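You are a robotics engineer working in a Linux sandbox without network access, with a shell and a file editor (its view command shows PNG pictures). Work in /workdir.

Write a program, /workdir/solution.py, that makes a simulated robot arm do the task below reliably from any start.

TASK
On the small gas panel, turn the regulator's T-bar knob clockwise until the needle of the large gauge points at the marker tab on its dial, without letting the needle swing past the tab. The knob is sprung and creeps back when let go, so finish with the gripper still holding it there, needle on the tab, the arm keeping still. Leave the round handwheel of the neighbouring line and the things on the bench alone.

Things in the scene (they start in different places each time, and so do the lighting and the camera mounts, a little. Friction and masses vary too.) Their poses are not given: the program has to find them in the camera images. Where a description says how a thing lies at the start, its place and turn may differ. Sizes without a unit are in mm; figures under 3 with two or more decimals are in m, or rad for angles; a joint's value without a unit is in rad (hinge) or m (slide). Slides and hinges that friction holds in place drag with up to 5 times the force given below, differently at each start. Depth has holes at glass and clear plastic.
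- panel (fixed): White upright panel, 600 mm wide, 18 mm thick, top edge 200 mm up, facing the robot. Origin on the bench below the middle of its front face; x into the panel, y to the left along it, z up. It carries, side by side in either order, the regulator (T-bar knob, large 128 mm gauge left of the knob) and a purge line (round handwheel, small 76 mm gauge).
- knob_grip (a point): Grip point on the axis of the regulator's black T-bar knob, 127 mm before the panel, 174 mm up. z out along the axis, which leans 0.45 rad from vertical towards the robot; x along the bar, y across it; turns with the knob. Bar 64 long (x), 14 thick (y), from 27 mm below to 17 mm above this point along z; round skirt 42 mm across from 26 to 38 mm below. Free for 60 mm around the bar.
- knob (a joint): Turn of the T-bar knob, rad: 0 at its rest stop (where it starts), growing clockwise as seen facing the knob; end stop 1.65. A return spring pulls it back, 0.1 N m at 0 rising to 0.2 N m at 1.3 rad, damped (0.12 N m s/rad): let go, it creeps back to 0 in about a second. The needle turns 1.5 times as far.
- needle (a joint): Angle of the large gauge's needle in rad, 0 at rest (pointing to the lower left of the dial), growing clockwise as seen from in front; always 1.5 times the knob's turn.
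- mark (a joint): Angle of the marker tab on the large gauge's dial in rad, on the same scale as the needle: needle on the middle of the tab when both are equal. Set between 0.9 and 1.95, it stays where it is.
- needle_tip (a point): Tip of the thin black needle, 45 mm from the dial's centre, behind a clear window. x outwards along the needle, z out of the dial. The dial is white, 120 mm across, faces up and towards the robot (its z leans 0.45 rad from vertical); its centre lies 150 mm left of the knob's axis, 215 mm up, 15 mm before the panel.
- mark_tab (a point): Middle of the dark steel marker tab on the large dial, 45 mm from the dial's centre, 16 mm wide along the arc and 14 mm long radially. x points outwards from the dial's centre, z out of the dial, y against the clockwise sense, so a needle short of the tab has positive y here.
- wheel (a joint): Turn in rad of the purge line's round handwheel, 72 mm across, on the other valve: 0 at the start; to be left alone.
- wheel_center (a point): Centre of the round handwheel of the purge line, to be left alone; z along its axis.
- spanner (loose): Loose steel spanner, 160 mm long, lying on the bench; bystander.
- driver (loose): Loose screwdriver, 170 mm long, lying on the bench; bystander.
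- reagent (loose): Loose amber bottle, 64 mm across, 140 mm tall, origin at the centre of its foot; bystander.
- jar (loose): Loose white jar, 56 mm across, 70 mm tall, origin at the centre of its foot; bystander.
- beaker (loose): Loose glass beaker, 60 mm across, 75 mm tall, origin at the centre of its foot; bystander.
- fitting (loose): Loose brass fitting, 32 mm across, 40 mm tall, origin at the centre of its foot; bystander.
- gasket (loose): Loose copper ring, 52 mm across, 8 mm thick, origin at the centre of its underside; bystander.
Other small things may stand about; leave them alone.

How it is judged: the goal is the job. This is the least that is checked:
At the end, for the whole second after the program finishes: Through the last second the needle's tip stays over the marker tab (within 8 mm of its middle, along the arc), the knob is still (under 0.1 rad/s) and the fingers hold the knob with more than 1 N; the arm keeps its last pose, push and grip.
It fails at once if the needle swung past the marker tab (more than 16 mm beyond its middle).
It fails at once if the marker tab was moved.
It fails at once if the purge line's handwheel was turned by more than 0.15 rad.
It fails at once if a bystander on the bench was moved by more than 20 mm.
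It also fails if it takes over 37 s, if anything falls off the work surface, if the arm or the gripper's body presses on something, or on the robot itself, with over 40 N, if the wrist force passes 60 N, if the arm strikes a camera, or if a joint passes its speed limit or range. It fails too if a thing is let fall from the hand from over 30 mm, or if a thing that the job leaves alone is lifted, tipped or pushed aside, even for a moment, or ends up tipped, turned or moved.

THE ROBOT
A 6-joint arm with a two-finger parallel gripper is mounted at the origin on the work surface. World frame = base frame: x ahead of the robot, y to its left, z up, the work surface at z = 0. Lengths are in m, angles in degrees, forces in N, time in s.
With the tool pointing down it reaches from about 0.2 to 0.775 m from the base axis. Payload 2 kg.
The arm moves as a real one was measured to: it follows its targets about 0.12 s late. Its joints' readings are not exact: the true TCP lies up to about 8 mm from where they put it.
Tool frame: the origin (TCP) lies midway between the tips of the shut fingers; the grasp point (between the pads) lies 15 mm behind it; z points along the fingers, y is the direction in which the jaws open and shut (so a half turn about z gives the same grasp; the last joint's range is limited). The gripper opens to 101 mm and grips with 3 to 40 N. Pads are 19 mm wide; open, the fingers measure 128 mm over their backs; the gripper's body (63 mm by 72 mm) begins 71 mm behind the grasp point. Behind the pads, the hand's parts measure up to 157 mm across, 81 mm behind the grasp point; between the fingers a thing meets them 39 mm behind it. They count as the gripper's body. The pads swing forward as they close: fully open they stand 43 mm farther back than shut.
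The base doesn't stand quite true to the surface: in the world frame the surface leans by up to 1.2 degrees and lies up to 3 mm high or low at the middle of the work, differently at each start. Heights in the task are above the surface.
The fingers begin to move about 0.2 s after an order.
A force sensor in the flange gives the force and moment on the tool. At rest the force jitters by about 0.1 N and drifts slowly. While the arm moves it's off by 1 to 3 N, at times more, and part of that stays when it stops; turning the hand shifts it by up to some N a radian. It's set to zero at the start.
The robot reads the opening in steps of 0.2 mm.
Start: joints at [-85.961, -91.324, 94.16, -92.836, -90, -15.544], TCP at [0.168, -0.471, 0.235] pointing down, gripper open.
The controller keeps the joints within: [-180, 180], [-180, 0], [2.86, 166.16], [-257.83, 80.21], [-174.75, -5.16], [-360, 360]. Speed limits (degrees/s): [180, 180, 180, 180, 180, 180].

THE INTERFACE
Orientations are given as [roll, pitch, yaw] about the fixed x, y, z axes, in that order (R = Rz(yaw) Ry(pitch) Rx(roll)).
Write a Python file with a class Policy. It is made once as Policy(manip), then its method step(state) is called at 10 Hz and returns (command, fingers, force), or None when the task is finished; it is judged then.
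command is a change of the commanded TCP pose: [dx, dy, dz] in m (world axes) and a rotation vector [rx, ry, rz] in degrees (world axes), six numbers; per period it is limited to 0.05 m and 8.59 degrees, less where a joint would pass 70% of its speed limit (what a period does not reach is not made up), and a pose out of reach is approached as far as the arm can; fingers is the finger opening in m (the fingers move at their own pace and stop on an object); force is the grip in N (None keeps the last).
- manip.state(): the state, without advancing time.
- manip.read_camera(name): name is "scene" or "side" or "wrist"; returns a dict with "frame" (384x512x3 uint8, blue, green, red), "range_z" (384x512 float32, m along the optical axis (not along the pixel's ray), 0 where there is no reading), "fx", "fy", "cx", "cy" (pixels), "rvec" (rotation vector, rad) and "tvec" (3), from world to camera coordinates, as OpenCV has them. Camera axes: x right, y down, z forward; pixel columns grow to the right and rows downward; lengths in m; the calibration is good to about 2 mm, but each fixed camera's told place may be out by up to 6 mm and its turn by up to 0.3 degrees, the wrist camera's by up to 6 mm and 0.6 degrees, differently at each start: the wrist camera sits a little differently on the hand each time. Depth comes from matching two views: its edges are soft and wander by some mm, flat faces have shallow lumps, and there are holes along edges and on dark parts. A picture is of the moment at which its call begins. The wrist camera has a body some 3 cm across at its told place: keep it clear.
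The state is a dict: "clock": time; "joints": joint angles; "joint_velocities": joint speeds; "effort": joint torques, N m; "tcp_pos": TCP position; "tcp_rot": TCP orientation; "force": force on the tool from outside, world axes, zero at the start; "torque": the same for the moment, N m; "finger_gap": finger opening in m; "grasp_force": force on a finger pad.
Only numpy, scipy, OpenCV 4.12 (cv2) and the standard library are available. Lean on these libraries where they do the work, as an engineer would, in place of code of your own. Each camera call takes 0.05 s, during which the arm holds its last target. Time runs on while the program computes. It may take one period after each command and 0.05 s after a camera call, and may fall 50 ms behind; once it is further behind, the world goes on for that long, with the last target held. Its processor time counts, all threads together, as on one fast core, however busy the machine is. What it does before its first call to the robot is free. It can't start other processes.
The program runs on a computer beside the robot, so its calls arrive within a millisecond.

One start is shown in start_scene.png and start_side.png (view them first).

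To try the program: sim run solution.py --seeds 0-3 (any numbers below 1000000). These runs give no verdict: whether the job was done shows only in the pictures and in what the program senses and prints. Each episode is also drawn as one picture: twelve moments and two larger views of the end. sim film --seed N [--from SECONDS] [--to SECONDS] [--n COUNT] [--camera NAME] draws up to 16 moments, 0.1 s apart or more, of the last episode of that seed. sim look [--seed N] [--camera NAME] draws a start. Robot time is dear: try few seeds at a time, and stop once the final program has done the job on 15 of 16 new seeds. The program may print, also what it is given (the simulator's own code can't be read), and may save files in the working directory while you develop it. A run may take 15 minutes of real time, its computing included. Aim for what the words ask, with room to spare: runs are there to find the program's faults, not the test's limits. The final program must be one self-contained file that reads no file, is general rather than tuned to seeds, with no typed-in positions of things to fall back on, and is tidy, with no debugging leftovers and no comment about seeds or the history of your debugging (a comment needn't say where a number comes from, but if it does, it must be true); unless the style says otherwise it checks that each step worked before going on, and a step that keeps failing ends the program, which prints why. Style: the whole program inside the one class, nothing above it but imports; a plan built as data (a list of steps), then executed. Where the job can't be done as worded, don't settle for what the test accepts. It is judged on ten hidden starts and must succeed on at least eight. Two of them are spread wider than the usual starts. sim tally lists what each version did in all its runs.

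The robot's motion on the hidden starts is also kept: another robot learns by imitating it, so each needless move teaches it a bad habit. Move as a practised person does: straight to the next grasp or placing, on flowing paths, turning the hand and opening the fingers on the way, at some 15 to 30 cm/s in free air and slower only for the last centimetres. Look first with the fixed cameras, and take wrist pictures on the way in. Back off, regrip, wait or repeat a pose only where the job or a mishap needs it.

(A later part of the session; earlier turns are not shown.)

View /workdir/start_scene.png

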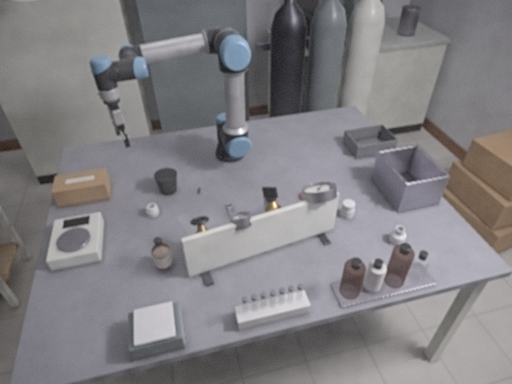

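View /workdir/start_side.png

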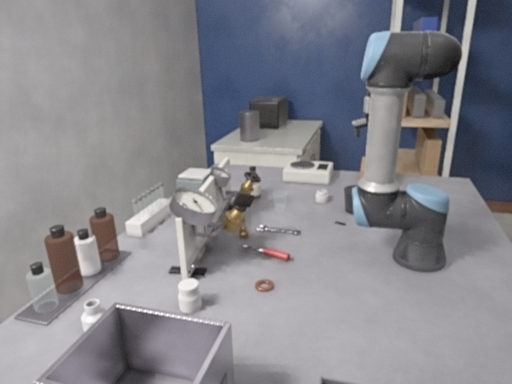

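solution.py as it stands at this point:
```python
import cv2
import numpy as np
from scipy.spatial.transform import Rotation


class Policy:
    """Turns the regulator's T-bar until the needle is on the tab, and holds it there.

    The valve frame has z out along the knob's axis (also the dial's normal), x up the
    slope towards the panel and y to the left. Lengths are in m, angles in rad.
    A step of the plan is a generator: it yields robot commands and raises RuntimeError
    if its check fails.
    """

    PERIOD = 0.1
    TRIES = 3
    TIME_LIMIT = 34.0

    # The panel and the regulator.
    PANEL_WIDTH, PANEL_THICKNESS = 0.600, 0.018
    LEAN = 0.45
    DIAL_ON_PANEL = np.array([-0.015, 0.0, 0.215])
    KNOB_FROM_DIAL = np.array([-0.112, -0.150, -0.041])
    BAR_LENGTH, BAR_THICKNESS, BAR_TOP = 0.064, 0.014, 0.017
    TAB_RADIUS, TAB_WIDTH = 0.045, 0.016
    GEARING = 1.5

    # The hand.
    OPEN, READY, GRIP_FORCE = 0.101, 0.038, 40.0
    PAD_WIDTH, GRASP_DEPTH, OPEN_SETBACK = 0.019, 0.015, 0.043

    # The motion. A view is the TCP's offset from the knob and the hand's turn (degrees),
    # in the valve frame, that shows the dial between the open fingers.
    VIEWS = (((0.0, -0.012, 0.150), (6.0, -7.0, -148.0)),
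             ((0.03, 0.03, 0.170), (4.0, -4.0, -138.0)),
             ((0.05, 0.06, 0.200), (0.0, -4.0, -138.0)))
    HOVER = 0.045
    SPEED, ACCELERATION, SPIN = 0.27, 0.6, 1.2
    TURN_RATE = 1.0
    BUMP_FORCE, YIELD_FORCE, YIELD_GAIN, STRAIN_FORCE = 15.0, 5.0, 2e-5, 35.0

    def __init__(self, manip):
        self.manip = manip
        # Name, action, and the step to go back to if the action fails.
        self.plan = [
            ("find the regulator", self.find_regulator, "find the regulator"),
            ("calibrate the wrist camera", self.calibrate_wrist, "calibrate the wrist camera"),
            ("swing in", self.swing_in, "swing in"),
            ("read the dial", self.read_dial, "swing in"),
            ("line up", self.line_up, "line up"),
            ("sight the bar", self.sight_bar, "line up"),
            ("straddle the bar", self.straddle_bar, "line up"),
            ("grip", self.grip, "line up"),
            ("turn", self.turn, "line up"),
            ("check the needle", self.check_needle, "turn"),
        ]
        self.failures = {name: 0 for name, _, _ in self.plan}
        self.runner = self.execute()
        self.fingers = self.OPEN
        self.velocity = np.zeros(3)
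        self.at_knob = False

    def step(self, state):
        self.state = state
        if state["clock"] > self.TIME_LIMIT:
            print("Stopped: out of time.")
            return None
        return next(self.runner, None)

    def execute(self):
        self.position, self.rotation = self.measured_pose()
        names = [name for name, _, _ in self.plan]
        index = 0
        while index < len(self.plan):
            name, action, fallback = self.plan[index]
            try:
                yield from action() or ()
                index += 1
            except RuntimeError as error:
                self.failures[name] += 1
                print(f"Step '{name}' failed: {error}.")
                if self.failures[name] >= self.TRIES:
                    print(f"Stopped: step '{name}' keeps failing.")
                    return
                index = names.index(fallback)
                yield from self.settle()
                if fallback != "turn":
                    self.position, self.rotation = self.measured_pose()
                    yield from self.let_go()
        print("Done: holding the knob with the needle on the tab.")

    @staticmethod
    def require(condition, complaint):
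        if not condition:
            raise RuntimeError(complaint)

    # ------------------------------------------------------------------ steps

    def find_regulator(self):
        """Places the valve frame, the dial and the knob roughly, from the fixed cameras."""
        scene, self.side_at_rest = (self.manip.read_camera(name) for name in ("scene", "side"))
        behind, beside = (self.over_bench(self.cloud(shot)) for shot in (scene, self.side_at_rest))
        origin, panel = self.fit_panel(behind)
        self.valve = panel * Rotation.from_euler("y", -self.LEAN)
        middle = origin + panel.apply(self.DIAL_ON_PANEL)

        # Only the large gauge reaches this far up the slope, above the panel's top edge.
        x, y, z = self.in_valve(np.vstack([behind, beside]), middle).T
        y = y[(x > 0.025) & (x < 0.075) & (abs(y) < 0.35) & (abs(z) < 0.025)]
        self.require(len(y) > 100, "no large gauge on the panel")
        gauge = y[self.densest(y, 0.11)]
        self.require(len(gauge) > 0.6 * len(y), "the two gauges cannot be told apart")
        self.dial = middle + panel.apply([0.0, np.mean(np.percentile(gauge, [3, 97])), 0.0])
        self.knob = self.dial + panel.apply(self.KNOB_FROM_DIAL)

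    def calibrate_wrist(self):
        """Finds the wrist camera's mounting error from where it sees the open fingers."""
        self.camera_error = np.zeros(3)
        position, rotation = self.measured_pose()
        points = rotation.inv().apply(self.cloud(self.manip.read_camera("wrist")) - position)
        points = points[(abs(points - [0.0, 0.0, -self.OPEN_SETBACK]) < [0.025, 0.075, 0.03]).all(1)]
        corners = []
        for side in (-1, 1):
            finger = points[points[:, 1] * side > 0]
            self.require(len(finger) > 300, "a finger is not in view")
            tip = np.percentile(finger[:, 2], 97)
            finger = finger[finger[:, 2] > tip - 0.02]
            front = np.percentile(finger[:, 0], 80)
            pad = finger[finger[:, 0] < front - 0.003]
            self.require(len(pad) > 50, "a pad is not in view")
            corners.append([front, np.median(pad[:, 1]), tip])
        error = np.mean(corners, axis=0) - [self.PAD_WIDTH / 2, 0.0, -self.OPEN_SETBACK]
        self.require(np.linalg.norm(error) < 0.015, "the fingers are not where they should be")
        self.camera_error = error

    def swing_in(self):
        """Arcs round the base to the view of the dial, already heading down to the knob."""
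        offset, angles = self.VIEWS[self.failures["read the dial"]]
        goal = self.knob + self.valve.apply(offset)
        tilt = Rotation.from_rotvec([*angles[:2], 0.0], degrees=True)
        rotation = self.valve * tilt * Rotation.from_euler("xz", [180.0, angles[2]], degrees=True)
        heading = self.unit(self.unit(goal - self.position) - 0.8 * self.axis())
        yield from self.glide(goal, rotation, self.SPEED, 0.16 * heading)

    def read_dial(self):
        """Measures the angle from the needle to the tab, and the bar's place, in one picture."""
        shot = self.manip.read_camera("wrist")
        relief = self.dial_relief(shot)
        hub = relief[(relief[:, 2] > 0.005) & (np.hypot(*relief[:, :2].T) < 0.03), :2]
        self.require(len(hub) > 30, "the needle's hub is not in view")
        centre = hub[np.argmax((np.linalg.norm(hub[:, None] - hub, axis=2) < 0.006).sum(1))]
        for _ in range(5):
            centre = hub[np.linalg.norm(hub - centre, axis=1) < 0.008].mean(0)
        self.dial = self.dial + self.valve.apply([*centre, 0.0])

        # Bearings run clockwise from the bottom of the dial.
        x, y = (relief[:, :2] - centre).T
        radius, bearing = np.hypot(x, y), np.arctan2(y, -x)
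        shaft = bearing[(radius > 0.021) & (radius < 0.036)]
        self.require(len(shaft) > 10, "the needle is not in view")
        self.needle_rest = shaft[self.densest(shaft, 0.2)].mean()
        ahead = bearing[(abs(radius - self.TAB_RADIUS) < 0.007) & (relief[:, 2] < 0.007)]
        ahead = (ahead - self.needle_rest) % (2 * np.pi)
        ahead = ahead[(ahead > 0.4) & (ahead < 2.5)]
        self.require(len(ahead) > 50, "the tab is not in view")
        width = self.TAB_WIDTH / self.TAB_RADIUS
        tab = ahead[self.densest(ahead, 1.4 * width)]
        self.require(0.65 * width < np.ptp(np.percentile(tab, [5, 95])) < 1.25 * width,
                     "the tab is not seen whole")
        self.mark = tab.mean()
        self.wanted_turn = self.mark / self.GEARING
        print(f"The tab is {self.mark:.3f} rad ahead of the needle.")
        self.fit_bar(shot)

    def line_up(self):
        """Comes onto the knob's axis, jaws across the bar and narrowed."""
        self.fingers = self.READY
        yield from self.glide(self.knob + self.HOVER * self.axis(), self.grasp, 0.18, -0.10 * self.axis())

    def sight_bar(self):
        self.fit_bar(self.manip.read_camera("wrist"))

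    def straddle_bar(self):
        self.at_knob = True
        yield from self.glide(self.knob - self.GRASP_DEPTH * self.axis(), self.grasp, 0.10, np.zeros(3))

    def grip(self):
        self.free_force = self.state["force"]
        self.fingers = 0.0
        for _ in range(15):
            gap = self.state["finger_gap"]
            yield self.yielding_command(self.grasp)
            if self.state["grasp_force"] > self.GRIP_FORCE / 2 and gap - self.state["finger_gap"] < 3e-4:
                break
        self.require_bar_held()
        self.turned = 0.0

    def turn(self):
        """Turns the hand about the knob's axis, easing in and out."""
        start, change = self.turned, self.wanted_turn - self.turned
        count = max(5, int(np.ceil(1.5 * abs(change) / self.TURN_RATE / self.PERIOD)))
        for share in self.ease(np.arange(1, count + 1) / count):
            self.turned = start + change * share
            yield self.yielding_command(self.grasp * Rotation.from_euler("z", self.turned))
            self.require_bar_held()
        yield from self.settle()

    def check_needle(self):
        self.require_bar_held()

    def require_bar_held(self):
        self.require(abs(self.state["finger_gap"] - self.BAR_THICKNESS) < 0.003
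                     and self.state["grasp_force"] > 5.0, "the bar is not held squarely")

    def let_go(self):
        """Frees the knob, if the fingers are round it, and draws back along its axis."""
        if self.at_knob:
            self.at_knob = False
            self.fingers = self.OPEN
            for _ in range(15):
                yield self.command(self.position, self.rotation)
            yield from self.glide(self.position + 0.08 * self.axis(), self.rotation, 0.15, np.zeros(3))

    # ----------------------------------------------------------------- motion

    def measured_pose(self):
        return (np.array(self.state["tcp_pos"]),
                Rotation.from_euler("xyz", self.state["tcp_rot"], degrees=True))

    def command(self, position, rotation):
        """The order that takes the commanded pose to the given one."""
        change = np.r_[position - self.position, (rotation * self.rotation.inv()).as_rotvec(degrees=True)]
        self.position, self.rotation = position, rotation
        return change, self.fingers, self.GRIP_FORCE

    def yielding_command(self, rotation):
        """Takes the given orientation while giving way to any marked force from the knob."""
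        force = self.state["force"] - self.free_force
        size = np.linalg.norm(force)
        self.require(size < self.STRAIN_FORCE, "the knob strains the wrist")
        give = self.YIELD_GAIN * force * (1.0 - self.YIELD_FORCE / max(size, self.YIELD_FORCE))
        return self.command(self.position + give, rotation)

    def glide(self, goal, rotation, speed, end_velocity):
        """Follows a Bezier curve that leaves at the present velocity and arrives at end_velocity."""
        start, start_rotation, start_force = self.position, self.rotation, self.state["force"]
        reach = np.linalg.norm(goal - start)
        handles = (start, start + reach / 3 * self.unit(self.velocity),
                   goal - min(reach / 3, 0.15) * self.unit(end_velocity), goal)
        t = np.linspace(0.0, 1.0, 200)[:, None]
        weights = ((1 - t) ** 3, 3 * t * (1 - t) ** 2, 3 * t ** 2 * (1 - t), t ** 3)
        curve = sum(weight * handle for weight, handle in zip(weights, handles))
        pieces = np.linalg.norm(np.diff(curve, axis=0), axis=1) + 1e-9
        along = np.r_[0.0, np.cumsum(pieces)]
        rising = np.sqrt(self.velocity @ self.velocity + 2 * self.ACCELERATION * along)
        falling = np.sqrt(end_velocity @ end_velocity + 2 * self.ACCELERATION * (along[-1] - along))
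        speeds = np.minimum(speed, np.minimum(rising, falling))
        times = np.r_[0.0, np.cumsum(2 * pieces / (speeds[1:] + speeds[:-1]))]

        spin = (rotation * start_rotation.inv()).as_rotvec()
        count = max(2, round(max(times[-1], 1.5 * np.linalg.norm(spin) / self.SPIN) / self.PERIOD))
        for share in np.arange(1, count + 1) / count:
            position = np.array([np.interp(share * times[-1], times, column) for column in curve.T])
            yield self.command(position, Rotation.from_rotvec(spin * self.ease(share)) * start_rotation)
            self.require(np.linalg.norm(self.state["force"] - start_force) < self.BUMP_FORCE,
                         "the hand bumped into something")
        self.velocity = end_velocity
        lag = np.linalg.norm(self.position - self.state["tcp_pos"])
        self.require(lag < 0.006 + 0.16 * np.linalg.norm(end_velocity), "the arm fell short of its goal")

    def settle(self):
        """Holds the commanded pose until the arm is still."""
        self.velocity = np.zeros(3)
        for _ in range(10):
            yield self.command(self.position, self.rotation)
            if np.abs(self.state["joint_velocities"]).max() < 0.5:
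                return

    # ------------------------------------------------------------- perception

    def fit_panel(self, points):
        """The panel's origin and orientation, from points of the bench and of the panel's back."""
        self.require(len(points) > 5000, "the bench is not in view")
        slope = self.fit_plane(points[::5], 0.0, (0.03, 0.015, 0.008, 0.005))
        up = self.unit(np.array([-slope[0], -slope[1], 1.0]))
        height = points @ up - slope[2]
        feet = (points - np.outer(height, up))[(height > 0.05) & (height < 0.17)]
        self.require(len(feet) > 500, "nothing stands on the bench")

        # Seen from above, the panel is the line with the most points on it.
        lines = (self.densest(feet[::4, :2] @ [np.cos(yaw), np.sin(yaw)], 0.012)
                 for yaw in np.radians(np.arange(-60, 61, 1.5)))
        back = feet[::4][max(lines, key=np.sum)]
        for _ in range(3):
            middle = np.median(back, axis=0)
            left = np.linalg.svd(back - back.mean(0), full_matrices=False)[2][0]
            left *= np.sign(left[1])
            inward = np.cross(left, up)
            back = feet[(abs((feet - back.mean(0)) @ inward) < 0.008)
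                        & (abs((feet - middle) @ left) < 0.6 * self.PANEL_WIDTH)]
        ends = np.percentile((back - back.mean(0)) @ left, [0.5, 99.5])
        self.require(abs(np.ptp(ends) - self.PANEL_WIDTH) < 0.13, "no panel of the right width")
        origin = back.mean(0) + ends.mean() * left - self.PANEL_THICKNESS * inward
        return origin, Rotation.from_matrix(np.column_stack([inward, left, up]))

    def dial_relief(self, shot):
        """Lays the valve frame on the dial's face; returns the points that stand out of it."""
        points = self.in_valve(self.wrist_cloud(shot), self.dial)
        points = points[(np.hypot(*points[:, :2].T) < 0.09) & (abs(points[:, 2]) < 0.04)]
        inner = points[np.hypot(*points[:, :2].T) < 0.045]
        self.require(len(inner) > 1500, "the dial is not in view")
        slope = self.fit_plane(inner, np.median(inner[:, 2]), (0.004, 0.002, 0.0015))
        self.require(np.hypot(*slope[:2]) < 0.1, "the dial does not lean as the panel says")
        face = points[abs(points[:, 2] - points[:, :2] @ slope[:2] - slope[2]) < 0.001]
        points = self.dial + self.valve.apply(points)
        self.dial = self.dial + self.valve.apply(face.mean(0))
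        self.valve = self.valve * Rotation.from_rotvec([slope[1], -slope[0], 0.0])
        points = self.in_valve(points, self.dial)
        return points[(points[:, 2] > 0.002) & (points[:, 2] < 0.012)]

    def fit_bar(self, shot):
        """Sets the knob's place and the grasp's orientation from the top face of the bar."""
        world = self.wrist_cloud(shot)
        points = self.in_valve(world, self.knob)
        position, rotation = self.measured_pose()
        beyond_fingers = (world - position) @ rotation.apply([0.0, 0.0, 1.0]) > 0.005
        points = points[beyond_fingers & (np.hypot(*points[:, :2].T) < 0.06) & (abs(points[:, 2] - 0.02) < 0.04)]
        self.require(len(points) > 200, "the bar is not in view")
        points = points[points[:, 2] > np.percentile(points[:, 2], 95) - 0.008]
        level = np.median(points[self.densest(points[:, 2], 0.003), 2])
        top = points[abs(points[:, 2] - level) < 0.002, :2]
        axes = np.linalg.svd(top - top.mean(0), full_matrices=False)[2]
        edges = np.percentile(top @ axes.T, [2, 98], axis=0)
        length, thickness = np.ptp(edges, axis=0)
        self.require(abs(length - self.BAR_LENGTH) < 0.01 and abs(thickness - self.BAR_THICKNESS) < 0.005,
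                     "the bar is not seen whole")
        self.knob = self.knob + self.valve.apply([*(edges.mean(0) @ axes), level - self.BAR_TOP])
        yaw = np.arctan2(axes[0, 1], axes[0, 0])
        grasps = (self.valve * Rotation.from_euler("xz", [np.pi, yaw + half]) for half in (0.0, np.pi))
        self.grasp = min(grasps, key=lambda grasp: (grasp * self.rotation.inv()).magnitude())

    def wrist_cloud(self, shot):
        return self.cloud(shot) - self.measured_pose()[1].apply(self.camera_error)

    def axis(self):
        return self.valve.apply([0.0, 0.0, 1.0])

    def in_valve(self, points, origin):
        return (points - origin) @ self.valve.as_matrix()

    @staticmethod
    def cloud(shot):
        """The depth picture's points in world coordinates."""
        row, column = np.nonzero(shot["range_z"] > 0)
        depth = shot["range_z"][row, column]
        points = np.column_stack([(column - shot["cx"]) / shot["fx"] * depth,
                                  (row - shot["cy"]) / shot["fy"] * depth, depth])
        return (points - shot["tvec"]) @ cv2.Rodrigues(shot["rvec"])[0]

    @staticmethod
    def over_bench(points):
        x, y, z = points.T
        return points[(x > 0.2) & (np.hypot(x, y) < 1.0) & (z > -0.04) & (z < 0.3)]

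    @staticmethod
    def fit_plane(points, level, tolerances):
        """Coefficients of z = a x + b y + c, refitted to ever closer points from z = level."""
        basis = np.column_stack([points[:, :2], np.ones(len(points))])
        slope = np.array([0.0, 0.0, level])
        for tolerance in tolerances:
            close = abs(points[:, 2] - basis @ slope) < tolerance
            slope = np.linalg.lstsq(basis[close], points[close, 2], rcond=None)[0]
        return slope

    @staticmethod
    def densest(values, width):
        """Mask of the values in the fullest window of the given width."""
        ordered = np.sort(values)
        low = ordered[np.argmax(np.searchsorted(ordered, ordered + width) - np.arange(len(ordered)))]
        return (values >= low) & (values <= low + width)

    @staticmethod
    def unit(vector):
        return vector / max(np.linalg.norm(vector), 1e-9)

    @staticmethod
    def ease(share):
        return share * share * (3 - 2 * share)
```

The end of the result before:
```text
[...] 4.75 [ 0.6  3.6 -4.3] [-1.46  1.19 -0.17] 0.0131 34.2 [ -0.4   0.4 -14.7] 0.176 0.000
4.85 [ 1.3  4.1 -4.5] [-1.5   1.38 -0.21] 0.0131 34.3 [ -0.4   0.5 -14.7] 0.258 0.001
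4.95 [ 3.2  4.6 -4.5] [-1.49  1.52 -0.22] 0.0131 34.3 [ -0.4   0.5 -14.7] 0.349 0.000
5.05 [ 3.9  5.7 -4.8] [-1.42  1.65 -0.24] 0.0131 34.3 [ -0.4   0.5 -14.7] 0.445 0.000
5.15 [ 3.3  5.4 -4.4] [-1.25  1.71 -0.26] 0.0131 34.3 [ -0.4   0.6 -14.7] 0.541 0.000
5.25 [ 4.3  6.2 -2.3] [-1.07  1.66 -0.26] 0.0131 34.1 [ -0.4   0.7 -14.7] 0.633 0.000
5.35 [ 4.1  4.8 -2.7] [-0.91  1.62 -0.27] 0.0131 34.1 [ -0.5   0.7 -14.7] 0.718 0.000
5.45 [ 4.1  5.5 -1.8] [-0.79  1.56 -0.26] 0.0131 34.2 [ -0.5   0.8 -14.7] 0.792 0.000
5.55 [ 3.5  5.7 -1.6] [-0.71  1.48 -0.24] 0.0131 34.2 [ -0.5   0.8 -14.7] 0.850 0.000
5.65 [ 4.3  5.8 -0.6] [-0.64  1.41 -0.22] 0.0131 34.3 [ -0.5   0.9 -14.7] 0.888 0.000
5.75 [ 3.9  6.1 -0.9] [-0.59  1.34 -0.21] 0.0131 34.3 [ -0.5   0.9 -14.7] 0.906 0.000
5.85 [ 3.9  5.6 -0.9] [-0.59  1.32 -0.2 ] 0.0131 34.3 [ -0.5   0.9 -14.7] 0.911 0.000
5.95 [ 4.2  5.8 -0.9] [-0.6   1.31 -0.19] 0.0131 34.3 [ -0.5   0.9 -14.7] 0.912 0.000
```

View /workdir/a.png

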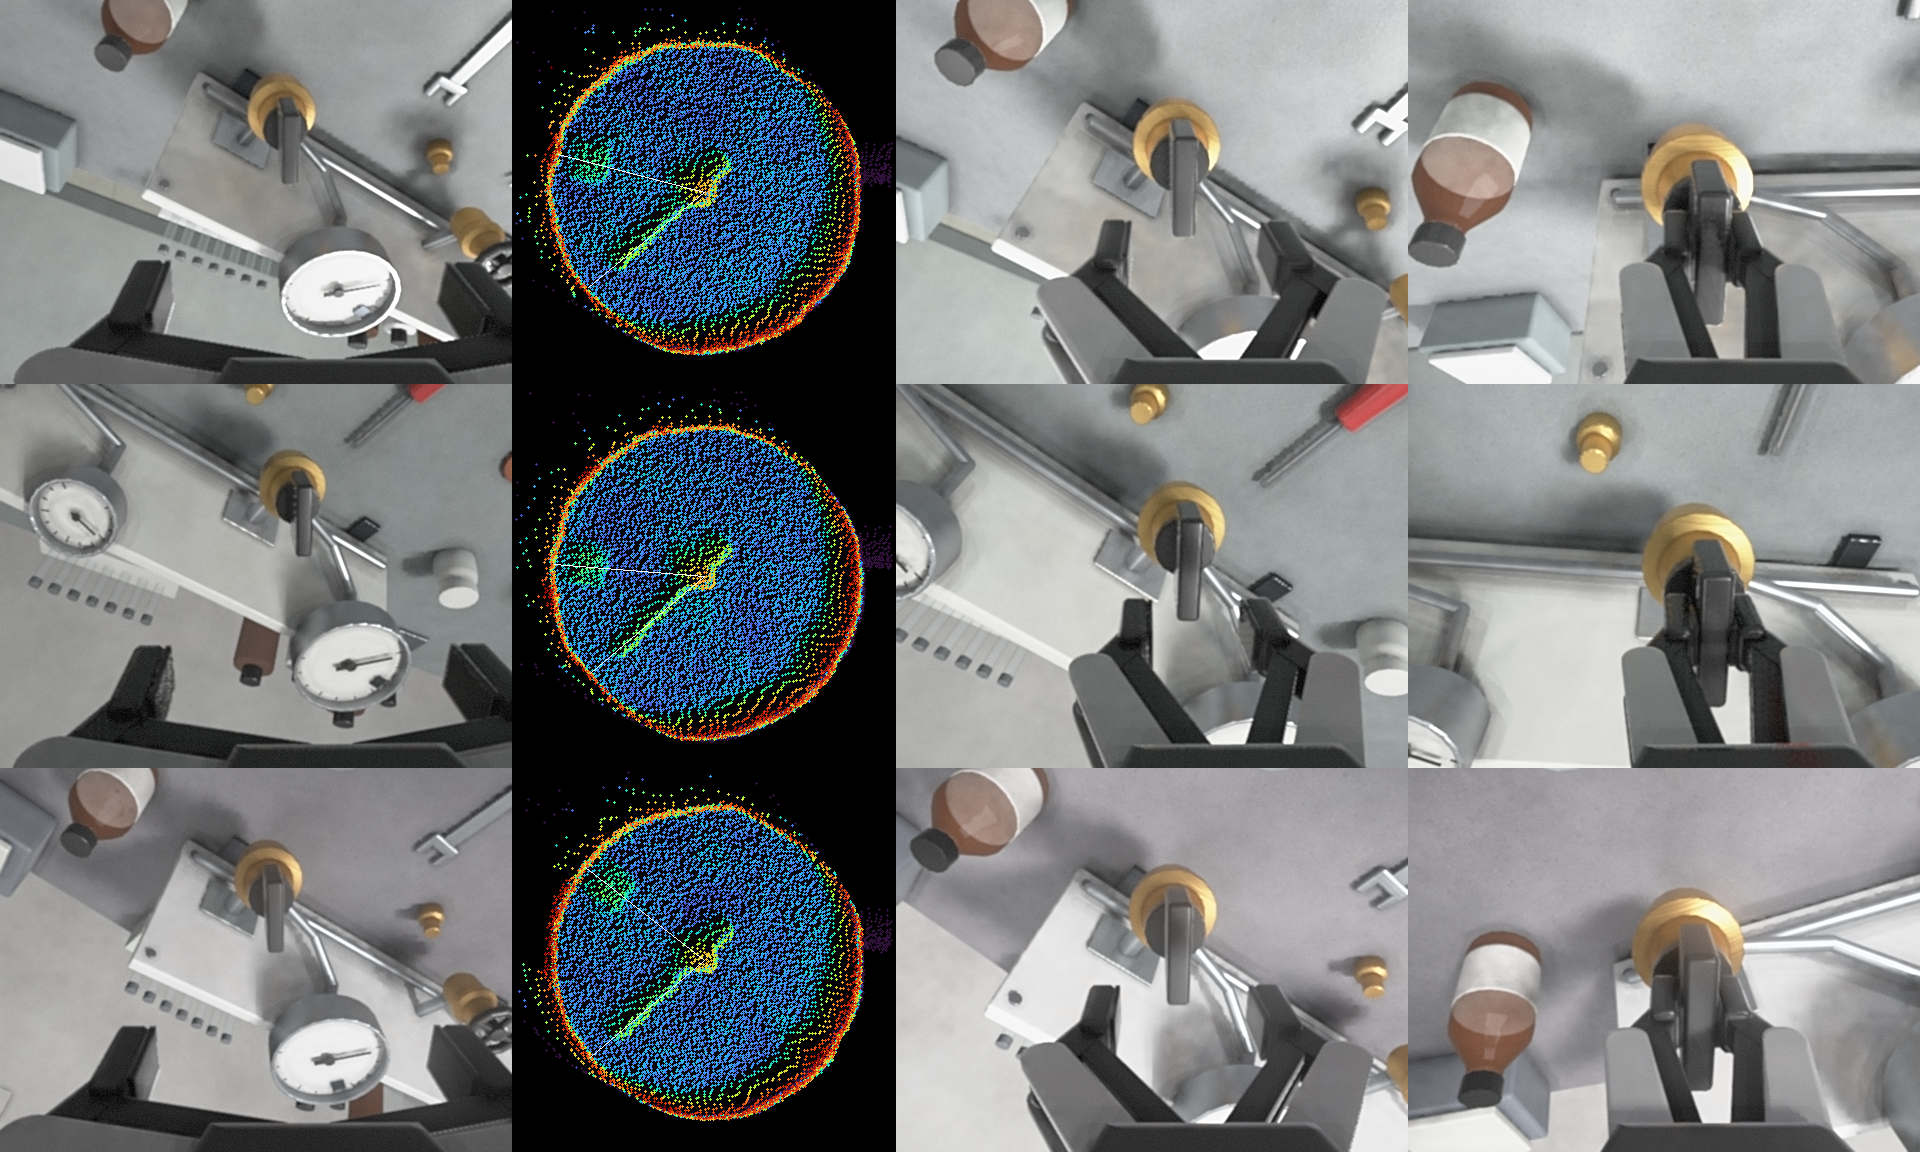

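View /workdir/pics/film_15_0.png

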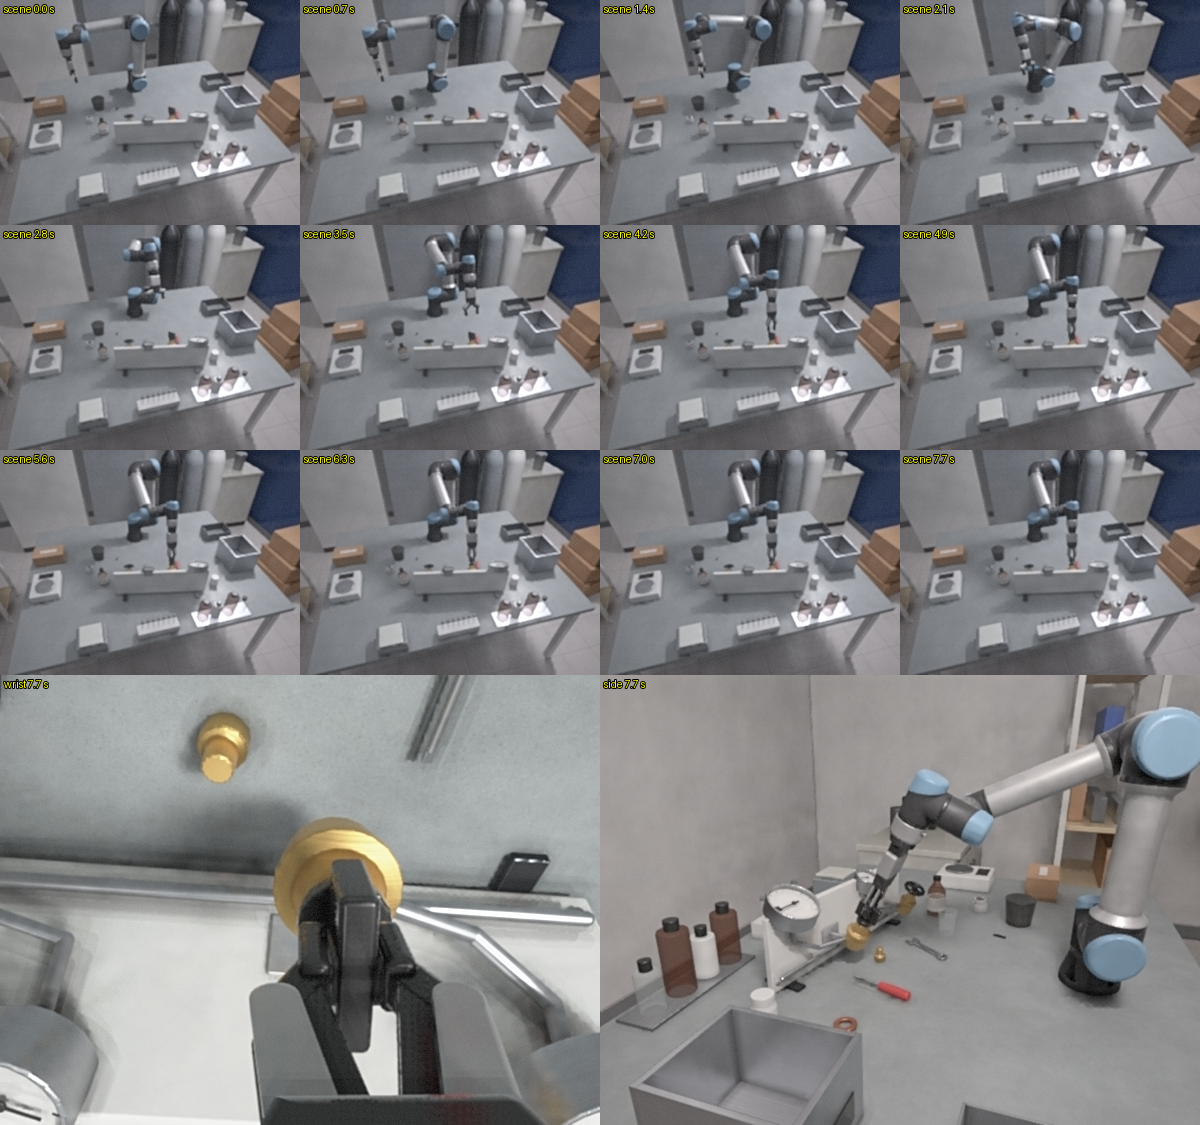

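```bash
cd /workdir; cat > k.py <<'E'
import glob,pickle,cv2,numpy as np,sys
from solution import Policy
from scipy.spatial.transform import Rotation as Ro
rows=[]
def proj(c,W): return cv2.projectPoints(W.reshape(-1,3),c['rvec'],c['tvec'],np.array([[c['fx'],0,c['cx']],[0,c['fy'],c['cy']],[0,0,1]]),None)[0].reshape(*W.shape[:-1],2).astype('f4')
for f in sorted(glob.glob('d/r_*.pkl'))[:4]:
    D=pickle.load(open(f,'rb'));p=Policy(None);p.__dict__.update(D['v'])
    n,c,st=D['shots'][3];p.state=st
    Q=p.in_valve(p.wrist_cloud(c),p.dial);r=np.hypot(*Q[:,:2].T);b=np.arctan2(Q[:,1],-Q[:,0])
    print(f,'hub',np.percentile(Q[r<.004,2],[50,90]),'tab',np.median(Q[(abs(r-.045)<.004)&(abs(b-p.needle_rest-p.mark)<.1),2]),'ndl',np.percentile(Q[(abs(r-.03)<.01)&(abs(b-.78)<.1),2],[80,95]),'rim',np.percentile(Q[(abs(r-.062)<.003),2],[90,98]))
    g=(120-np.arange(240))*.0006;X,Y=np.meshgrid(g,g,indexing='ij');W=p.dial+np.stack([X,Y,0*X+.006],-1)@p.valve.as_matrix().T
    e=p.measured_pose()[1].apply(p.camera_error)
    row=[cv2.remap(c['frame'],proj(c,W+e),None,cv2.INTER_CUBIC)]
    H=np.zeros((384,512),'f4');H[c['range_z']>0]=Q[:,2]
    row.append(cv2.applyColorMap(np.clip(cv2.remap(H,proj(c,W+e),None,cv2.INTER_LINEAR)*1.5e4+50,0,255).astype('u1'),cv2.COLORMAP_TURBO))
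    for s in (D['shots'][1][1],D['end']['side'],D['shots'][0][1],D['end']['scene']):
        row.append(cv2.remap(s['frame'],proj(s,W),None,cv2.INTER_CUBIC))
    rows.append(cv2.resize(np.hstack(row),None,fx=1.35,fy=1.35))
cv2.imwrite('a.png',np.vstack(rows))
E
python3 k.py
```

View /workdir/a.png

```text
d/r_53758.pkl hub [0.00726473 0.0084265 ] tab 0.0030314372814902782 ndl [0.00428955 0.00556382] rim [0.01057432 0.01228451]
d/r_55136.pkl hub [0.00752797 0.00857557] tab 0.0031560212085489964 ndl [0.00446021 0.0052571 ] rim [0.01095103 0.0126128 ]
d/r_60323.pkl hub [0.00716587 0.00789778] tab 0.003324496819922483 ndl [0.00416096 0.00519691] rim [0.0109901  0.01266189]
```

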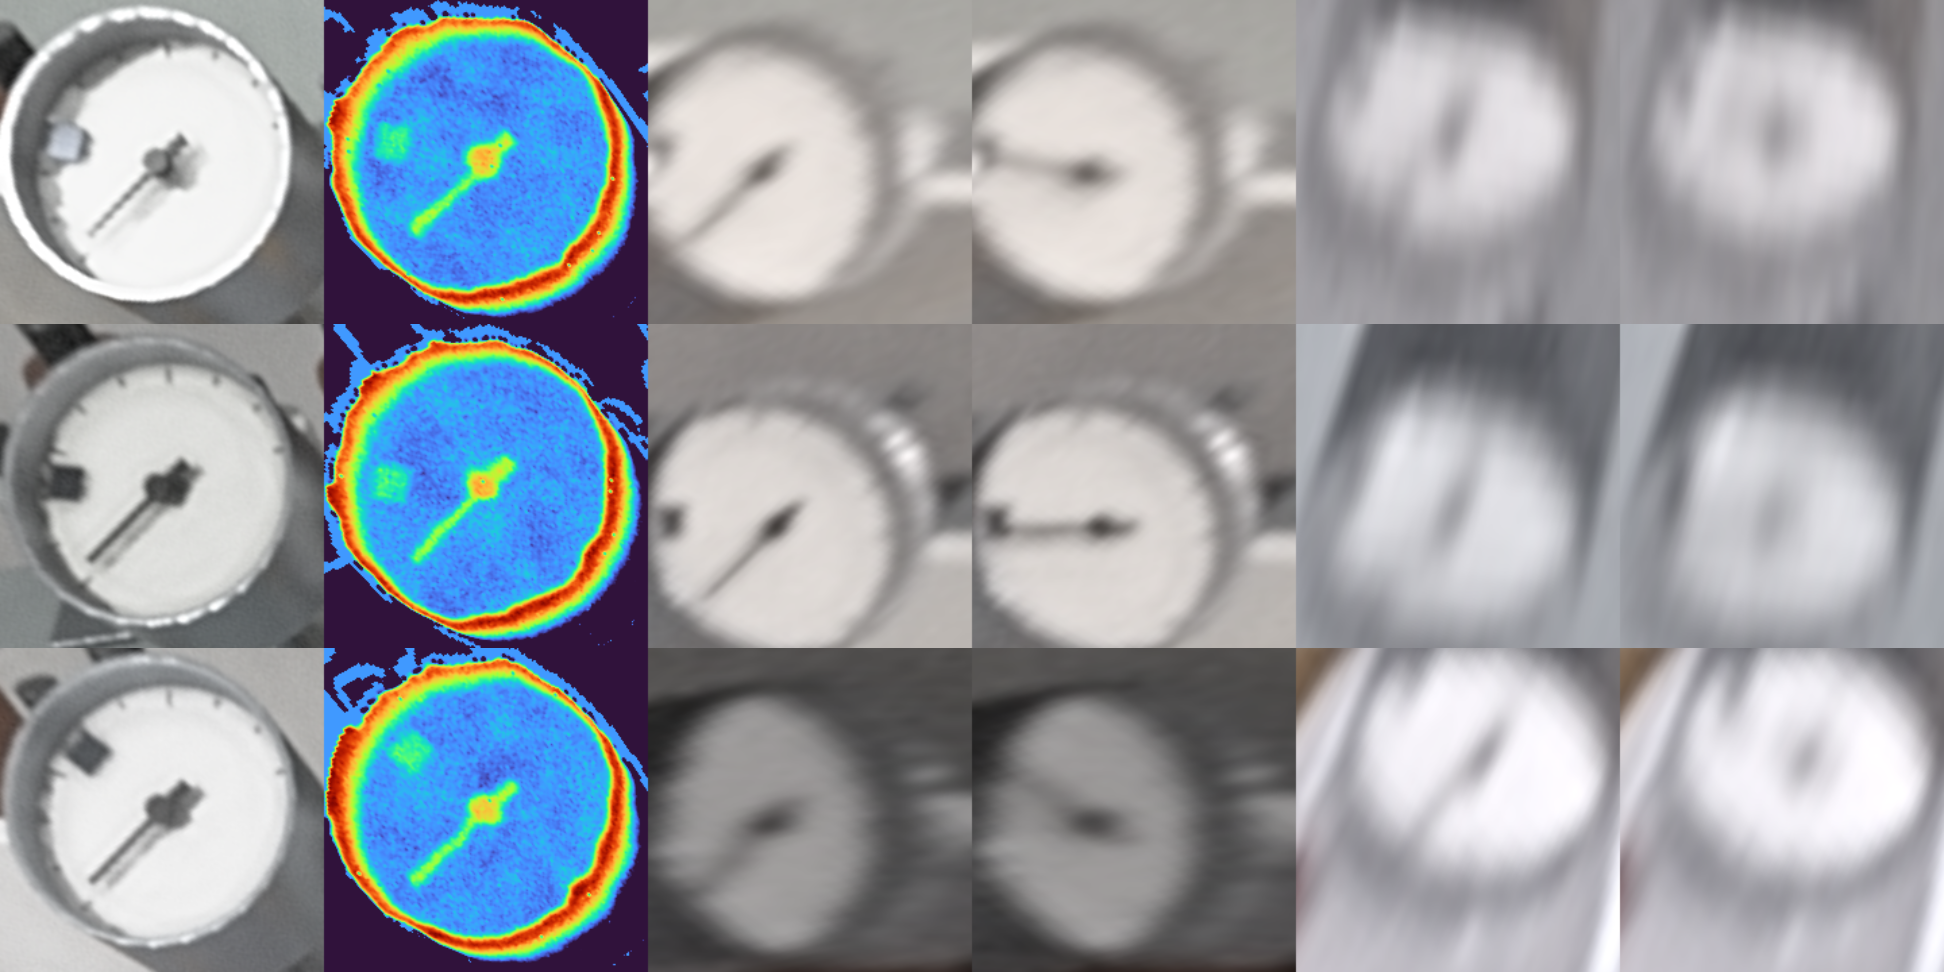

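```bash
cd /workdir; cat > ed.py <<'E'
import re
s=open('solution.py').read()
def cut(a,b,new):
    global s
    i=s.index(a);j=s.index(b,i);s=s[:i]+new+s[j:]
cut('    def read_dial','    def line_up','''    def read_dial(self):
        """Measures the angle from the needle to the tab, and the bar's place, in one picture.

        Both are read from their relief in the depth picture, which glints and shadows spare.
        """
        shot = self.wrist_shot()
        relief = self.dial_relief(shot)
        hub, self.needle_rest, ridge = self.find_needle(self.dial_map(shot, relief, self.NEEDLE_HEIGHT))
        self.require(ridge > 0.0015, "the needle is not in view")
        self.dial = self.dial + self.valve.apply([*hub, 0.0])

        ahead = np.arange(0.4, 2.5, 0.005)
        radii = self.TAB_RADIUS + np.linspace(-0.004, 0.004, 9)
        ring = radii[:, None, None] * self.direction(self.needle_rest + ahead)
        profile = np.median(self.sample(self.dial_map(shot, relief, self.TAB_HEIGHT), ring), axis=0)
        raised = ahead[(profile > self.TAB_HEIGHT / 2) & (profile < 2 * self.TAB_HEIGHT)]
        self.require(len(raised) > 0, "the tab is not in view")
        width = self.TAB_WIDTH / self.TAB_RADIUS
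        tab = raised[self.densest(raised, 1.4 * width)]
        self.require(0.65 * width < 0.005 * len(tab) < 1.35 * width, "the tab is not seen whole")
        self.mark = tab.mean()
        self.wanted_turn = self.mark / self.GEARING
        print(f"The tab is {self.mark:.3f} rad ahead of the needle.")
        self.fit_bar(shot)

''')
cut('    def check_needle','    def require_bar_held','''    def check_needle(self):
        """Reads the needle with the side camera; if it is off, the turn is trimmed and repeated."""
        self.require_bar_held()
        before = self.needle_from_side(self.side_at_rest)
        now = self.needle_from_side(self.manip.read_camera("side"))
        if before is None or now is None or abs(before) > self.NEEDLE_SLACK:
            print("The side camera cannot read the needle; going by the angle turned.")
            return
        short = self.mark - now
        print(f"The side camera puts the needle {1000 * short * self.TAB_RADIUS:+.1f} mm short of the tab's middle.")
        if abs(short) > self.NEEDLE_SLACK:
            self.wanted_turn += np.clip(short, -self.NEEDLE_SLACK, self.NEEDLE_SLACK) / self.GEARING
            raise RuntimeError("the needle is off the middle of the tab")

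''')
cut('    def dial_relief','    def fit_bar','''    def dial_relief(self, shot):
        """Lays the valve frame on the dial's face; returns each pixel's height above that face."""
        world = self.cloud(shot)
        points = self.in_valve(world, self.dial)
        points = points[(np.hypot(*points[:, :2].T) < 0.09) & (abs(points[:, 2]) < 0.04)]
        inner = points[np.hypot(*points[:, :2].T) < 0.045]
        self.require(len(inner) > 1500, "the dial is not in view")
        slope = self.fit_plane(inner, np.median(inner[:, 2]), (0.004, 0.002, 0.0015))
        self.require(np.hypot(*slope[:2]) < 0.1, "the dial does not lean as the panel says")
        face = points[abs(points[:, 2] - points[:, :2] @ slope[:2] - slope[2]) < 0.001]
        self.dial = self.dial + self.valve.apply(face.mean(0))
        self.valve = self.valve * Rotation.from_rotvec([slope[1], -slope[0], 0.0])

        # Dark parts may give no depth; on the white face they can only be the needle or the tab.
        grey = cv2.cvtColor(shot["frame"], cv2.COLOR_BGR2GRAY)
        relief = np.where(grey < 0.4 * np.percentile(grey, 98), self.TAB_HEIGHT, 0.0).astype(np.float32)
        relief[shot["range_z"] > 0] = np.clip((world - self.dial) @ self.axis(), -0.002, 0.012)
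        return relief

    def dial_map(self, shot, picture, height):
        """The picture laid flat on a plane above the dial's face: rows along x, columns along y."""
        steps = self.MAP_STEP * np.arange(-self.MAP_HALF, self.MAP_HALF + 1)
        x, y = np.meshgrid(steps, steps, indexing="ij")
        world = self.dial + np.dstack([x, y, np.full_like(x, height)]) @ self.valve.as_matrix().T
        seen = world @ cv2.Rodrigues(shot["rvec"])[0].T + shot["tvec"]
        pixels = seen[..., :2] / seen[..., 2:] * [shot["fx"], shot["fy"]] + [shot["cx"], shot["cy"]]
        return cv2.remap(picture, pixels.astype(np.float32), None, cv2.INTER_CUBIC)

    def sample(self, dial_map, places):
        """The map's values at places (x, y), given in the last axis."""
        return map_coordinates(dial_map, np.moveaxis(places, -1, 0) / self.MAP_STEP + self.MAP_HALF, order=1)

    def find_needle(self, dial_map):
        """The hub's place, the needle's bearing and its contrast, in a map where both stand out."""
        places = self.MAP_STEP * (np.moveaxis(np.indices(dial_map.shape), 0, -1) - self.MAP_HALF)
        central = np.linalg.norm(places, axis=-1) < 0.022
        blurred = cv2.GaussianBlur(dial_map, (0, 0), 0.004 / self.MAP_STEP)
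        hub = places[central][np.argmax(blurred[central])]

        # The needle is the strongest ridge among the lines that pass close by the hub.
        bearings, shifts = np.arange(0.0, 4.0, 0.02), np.linspace(-0.003, 0.003, 7)
        along = self.direction(bearings)[:, None, None]
        across = self.direction(bearings + np.pi / 2)[:, None, None]
        radii = np.r_[-0.016:-0.009:0.002, 0.010:0.037:0.002][:, None]
        lines = hub + shifts[:, None, None] * across + radii * along
        flanks = [self.sample(dial_map, lines + side * across) for side in (-0.007, 0.007)]
        ridge = (self.sample(dial_map, lines) - np.mean(flanks, axis=0)).mean(-1)
        best, shift = np.unravel_index(np.argmax(ridge), ridge.shape)
        return hub + shifts[shift] * across[best, 0, 0], bearings[best], ridge[best, shift]

    def needle_from_side(self, shot):
        """The needle's angle from rest as the side camera sees it, or None if it is too faint."""
        grey = cv2.cvtColor(shot["frame"], cv2.COLOR_BGR2GRAY).astype(np.float32)
        flat = self.dial_map(shot, grey, self.NEEDLE_HEIGHT)
        white = cv2.morphologyEx(flat, cv2.MORPH_CLOSE, cv2.getStructuringElement(cv2.MORPH_ELLIPSE, (27, 27)))
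        _, bearing, ridge = self.find_needle(1.0 - flat / np.maximum(white, 1.0))
        return bearing - self.needle_rest if ridge > 0.03 else None

''')
cut('    def wrist_cloud','    def axis','''    def wrist_shot(self):
        """A wrist picture whose camera pose is corrected for the mounting error."""
        shot = self.manip.read_camera("wrist")
        error = self.measured_pose()[1].apply(self.camera_error)
        return {**shot, "tvec": shot["tvec"] + cv2.Rodrigues(shot["rvec"])[0] @ error}

''')
s=s.replace('world = self.wrist_cloud(shot)','world = self.cloud(shot)').replace('self.fit_bar(self.manip.read_camera("wrist"))','self.fit_bar(self.wrist_shot())')
s=s.replace("        self.camera_error = np.zeros(3)\n","")
s=s.replace('from scipy.spatial','from scipy.ndimage import map_coordinates\nfrom scipy.spatial')
s=s.replace('''    TAB_RADIUS, TAB_WIDTH = 0.045, 0.016
    GEARING = 1.5
''','''    TAB_RADIUS, TAB_WIDTH = 0.045, 0.016
    TAB_HEIGHT, NEEDLE_HEIGHT = 0.003, 0.007
    GEARING = 1.5
    NEEDLE_SLACK = 0.1
    MAP_STEP, MAP_HALF = 0.001, 80
''')
s=s.replace('''    @staticmethod
    def unit(''','''    @staticmethod
    def direction(bearing):
        """Unit (x, y) on the dial, for bearings that run clockwise from its bottom."""
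        return np.stack([-np.cos(bearing), np.sin(bearing)], axis=-1)

    @staticmethod
    def unit(''')
open('solution.py','w').write(s)
E
python3 ed.py
cat > replay.py <<'E'
import glob,pickle,cv2,numpy as np,sys,time,os
from solution import Policy
tiles=[]
for f in (sys.argv[1:] or sorted(glob.glob('d/r_*.pkl'),key=os.path.getmtime)):
    D=pickle.load(open(f,'rb'));S=list(D['shots'][:5])+[('side',D['end']['side'],D['trace'][-1][0])]
    class M:
        def read_camera(s,n):
            x=S.pop(0);assert x[0]==n;return x[1]
    p=Policy(M());print(f)
    try:
      for fn in(p.find_regulator,p.calibrate_wrist,p.read_dial,p.sight_bar,p.check_needle):
        p.state=S[0][2];p.position,p.rotation=p.measured_pose();t=time.time();fn()
    except RuntimeError as e:print('ERR',e)
    now=p.needle_from_side(D['end']['side'])
    print('   rest %.3f side-before %.3f side-now %.3f cmd %.3f'%(p.needle_rest,p.needle_from_side(p.side_at_rest),now,D['v']['turned']*1.5))
    p.state=D['shots'][3][2];S[:]=[D['shots'][3]];w=p.wrist_shot();col=[]
    for sh,mk in((w,1),(D['end']['side'],0)):
        im=cv2.resize(p.dial_map(sh,sh['frame'],.005),None,fx=2,fy=2,interpolation=cv2.INTER_CUBIC)
        if mk:
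          for a in(p.needle_rest,p.needle_rest+p.mark):
            for r in(0,.03,.045,.06):cv2.circle(im,tuple((p.direction(a)[::-1]*r*2000+160.5).astype(int)),2,(0,0,255),-1)
        col.append(im[::-1,::-1])
    tiles.append(np.vstack(col))
while len(tiles)%6:tiles.append(tiles[0]*0)
cv2.imwrite('a.png',np.vstack([np.hstack(tiles[i:i+6]) for i in range(0,len(tiles),6)]))
E
python3 replay.py
cat > kin.py <<'E'
import numpy as np,pickle,glob
from scipy.spatial.transform import Rotation as Ro
from solution import Policy
d=[.1625,0,0,.1333,.0997,.0996];a=[0,-.425,-.3922,0,0,0];al=[np.pi/2,0,0,np.pi/2,-np.pi/2,0]
def fk0(q):
    T=np.diag([-1,-1,1,1.])
    for i in range(6):
        c,s,ca,sa=np.cos(q[i]),np.sin(q[i]),np.cos(al[i]),np.sin(al[i])
        T=T@np.array([[c,-s*ca,s*sa,a[i]*c],[s,c*ca,-c*sa,a[i]*s],[0,sa,ca,d[i]],[0,0,0,1]])
    return T
D=pickle.load(open(glob.glob('d/r_*.pkl')[0],'rb'))
def TT(st):
    T=np.eye(4);T[:3,:3]=Ro.from_euler('xyz',st['tcp_rot'],degrees=True).as_matrix();T[:3,3]=st['tcp_pos'];return T
s0=D['trace'][0][0];tool=np.linalg.inv(fk0(np.radians(s0['joints'])))@TT(s0);s1=D['trace'][-1][0]
print(tool[:3,3].round(4),abs(fk0(np.radians(s1['joints']))@tool-TT(s1)).max())
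def err(q,p,R):
    T=fk0(q)@tool;return np.r_[p-T[:3,3],(R*Ro.from_matrix(T[:3,:3]).inv()).as_rotvec()]
def ik(q,p,R):
    for _ in range(4):
        e=err(q,p,R);J=np.array([(e-err(q+1e-6*k,p,R))/1e-6 for k in np.eye(6)]).T;q=q+np.linalg.solve(J,e)
    return q
for x in(.44,.53,.65):
  for y in(-.3,0,.15,.28):
    out=[]
    for yaw in(-20,0,20):
        p=Policy(None);p.state=dict(s0);p.position,p.rotation=p.measured_pose();p.knob=np.array([x,y,.174]);p.valve=Ro.from_euler('ZY',[np.radians(yaw),-.45])
        p.grasp=p.valve*Ro.from_euler('xz',[180,-145],degrees=True);Q=[np.radians(s0['joints'])];P=[p.position]
        for g in(p.swing_in,p.line_up,p.straddle_bar):
            for c in g():
                Q.append(ik(Q[-1],p.position,p.rotation));p.state['tcp_pos']=p.position;P.append(p.position)
        Q=np.degrees(Q);v=abs(np.diff(Q,axis=0)).max(0)*10
        out.append('v%4d j%d n%d L%.2f j2 %4d j3 %3d j5 %4d j6 %3d'%(v.max(),v.argmax()+1,len(Q),np.linalg.norm(np.diff(P,axis=0),axis=1).sum(),Q[:,1].min(),Q[:,2].max(),Q[:,4].max(),Q[-1,5]))
    print(x,y,' | '.join(out))
E
python3 kin.py
```

View /workdir/a.png

```text
d/r_53758.pkl
The tab is 1.015 rad ahead of the needle.
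The side camera puts the needle +6.1 mm short of the tab's middle.
ERR the needle is off the middle of the tab
   rest 0.820 side-before -0.020 side-now 0.880 cmd 0.947
d/r_55136.pkl
The tab is 0.875 rad ahead of the needle.
The side camera puts the needle +7.0 mm short of the tab's middle.
ERR the needle is off the middle of the tab
   rest 0.780 side-before 0.000 side-now 0.720 cmd 0.789
d/r_60323.pkl
The tab is 1.440 rad ahead of the needle.
The side camera puts the needle +6.3 mm short of the tab's middle.
ERR the needle is off the middle of the tab
   rest 0.800 side-before 0.040 side-now 1.300 cmd 1.369
[-0.0006 -0.0003  0.2334] 0.0011217766632327791
0.44 -0.3 v  66 j6 n36 L0.46 j2 -117 j3 123 j5  -58 j6 109 | v  58 j6 n32 L0.45 j2 -106 j3 119 j5  -56 j6  84 | v  56 j6 n28 L0.44 j2  -96 j3 112 j5  -58 j6  60
0.44 0 v 165 j6 n37 L0.71 j2 -145 j3 134 j5  -60 j6 148 | v 104 j6 n36 L0.69 j2 -139 j3 135 j5  -57 j6 121 | v  64 j6 n35 L0.67 j2 -127 j3 132 j5  -56 j6  94
0.44 0.15 v 246 j6 n42 L0.85 j2 -150 j3 127 j5  -62 j6 173 | v 167 j6 n41 L0.83 j2 -145 j3 131 j5  -60 j6 147 | v 108 j6 n40 L0.81 j2 -136 j3 132 j5  -58 j6 121
0.44 0.28 v 251 j6 n46 L0.97 j2 -151 j3 119 j5  -65 j6 191 | v 188 j6 n45 L0.95 j2 -146 j3 122 j5  -63 j6 166 | v 121 j6 n45 L0.93 j2 -139 j3 125 j5  -60 j6 142
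0.53 -0.3 v  80 j6 n36 L0.53 j2 -108 j3 114 j5  -61 j6 118 | v  70 j6 n32 L0.52 j2  -99 j3 110 j5  -57 j6  94 | v  56 j6 n30 L0.52 j2  -91 j3 104 j5  -57 j6  70
0.53 0 v 121 j6 n38 L0.75 j2 -131 j3 123 j5  -64 j6 151 | v  94 j6 n37 L0.73 j2 -125 j3 125 j5  -60 j6 127 | v  65 j6 n37 L0.72 j2 -115 j3 123 j5  -57 j6 101
0.53 0.15 v 134 j6 n43 L0.88 j2 -136 j3 118 j5  -67 j6 171 | v 108 j6 n42 L0.86 j2 -132 j3 121 j5  -63 j6 147 | v  78 j6 n42 L0.84 j2 -123 j3 122 j5  -59 j6 122
0.53 0.28 v 139 j6 n47 L1.00 j2 -138 j3 118 j5  -69 j6 186 | v 112 j6 n47 L0.98 j2 -134 j3 117 j5  -66 j6 162 | v  86 j6 n46 L0.96 j2 -127 j3 115 j5  -62 j6 139
0.65 -0.3 v  89 j6 n36 L0.64 j2  -98 j3  99 j5  -64 j6 127 | v  73 j6 n34 L0.63 j2  -91 j3  95 j5  -59 j6 104 | v  52 j6 n34 L0.63 j2  -91 j3  94 j5  -56 j6  81
0.65 0 v  99 j6 n41 L0.82 j2 -117 j3 112 j5  -67 j6 154 | v  80 j6 n40 L0.80 j2 -111 j3 108 j5  -63 j6 131 | v  59 j6 n40 L0.79 j2 -102 j3 106 j5  -59 j6 107
0.65 0.15 v 103 j6 n45 L0.94 j2 -122 j3 113 j5  -70 j6 169 | v  85 j6 n44 L0.92 j2 -118 j3 111 j5  -66 j6 146 | v  65 j6 n44 L0.90 j2 -110 j3 105 j5  -62 j6 123
0.65 0.28 v 104 j6 n49 L1.05 j2 -125 j3 114 j5  -72 j6 181 | v  87 j6 n48 L1.03 j2 -121 j3 112 j5  -68 j6 159 | v  68 j6 n48 L1.01 j2 -114 j3 107 j5  -64 j6 136
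```

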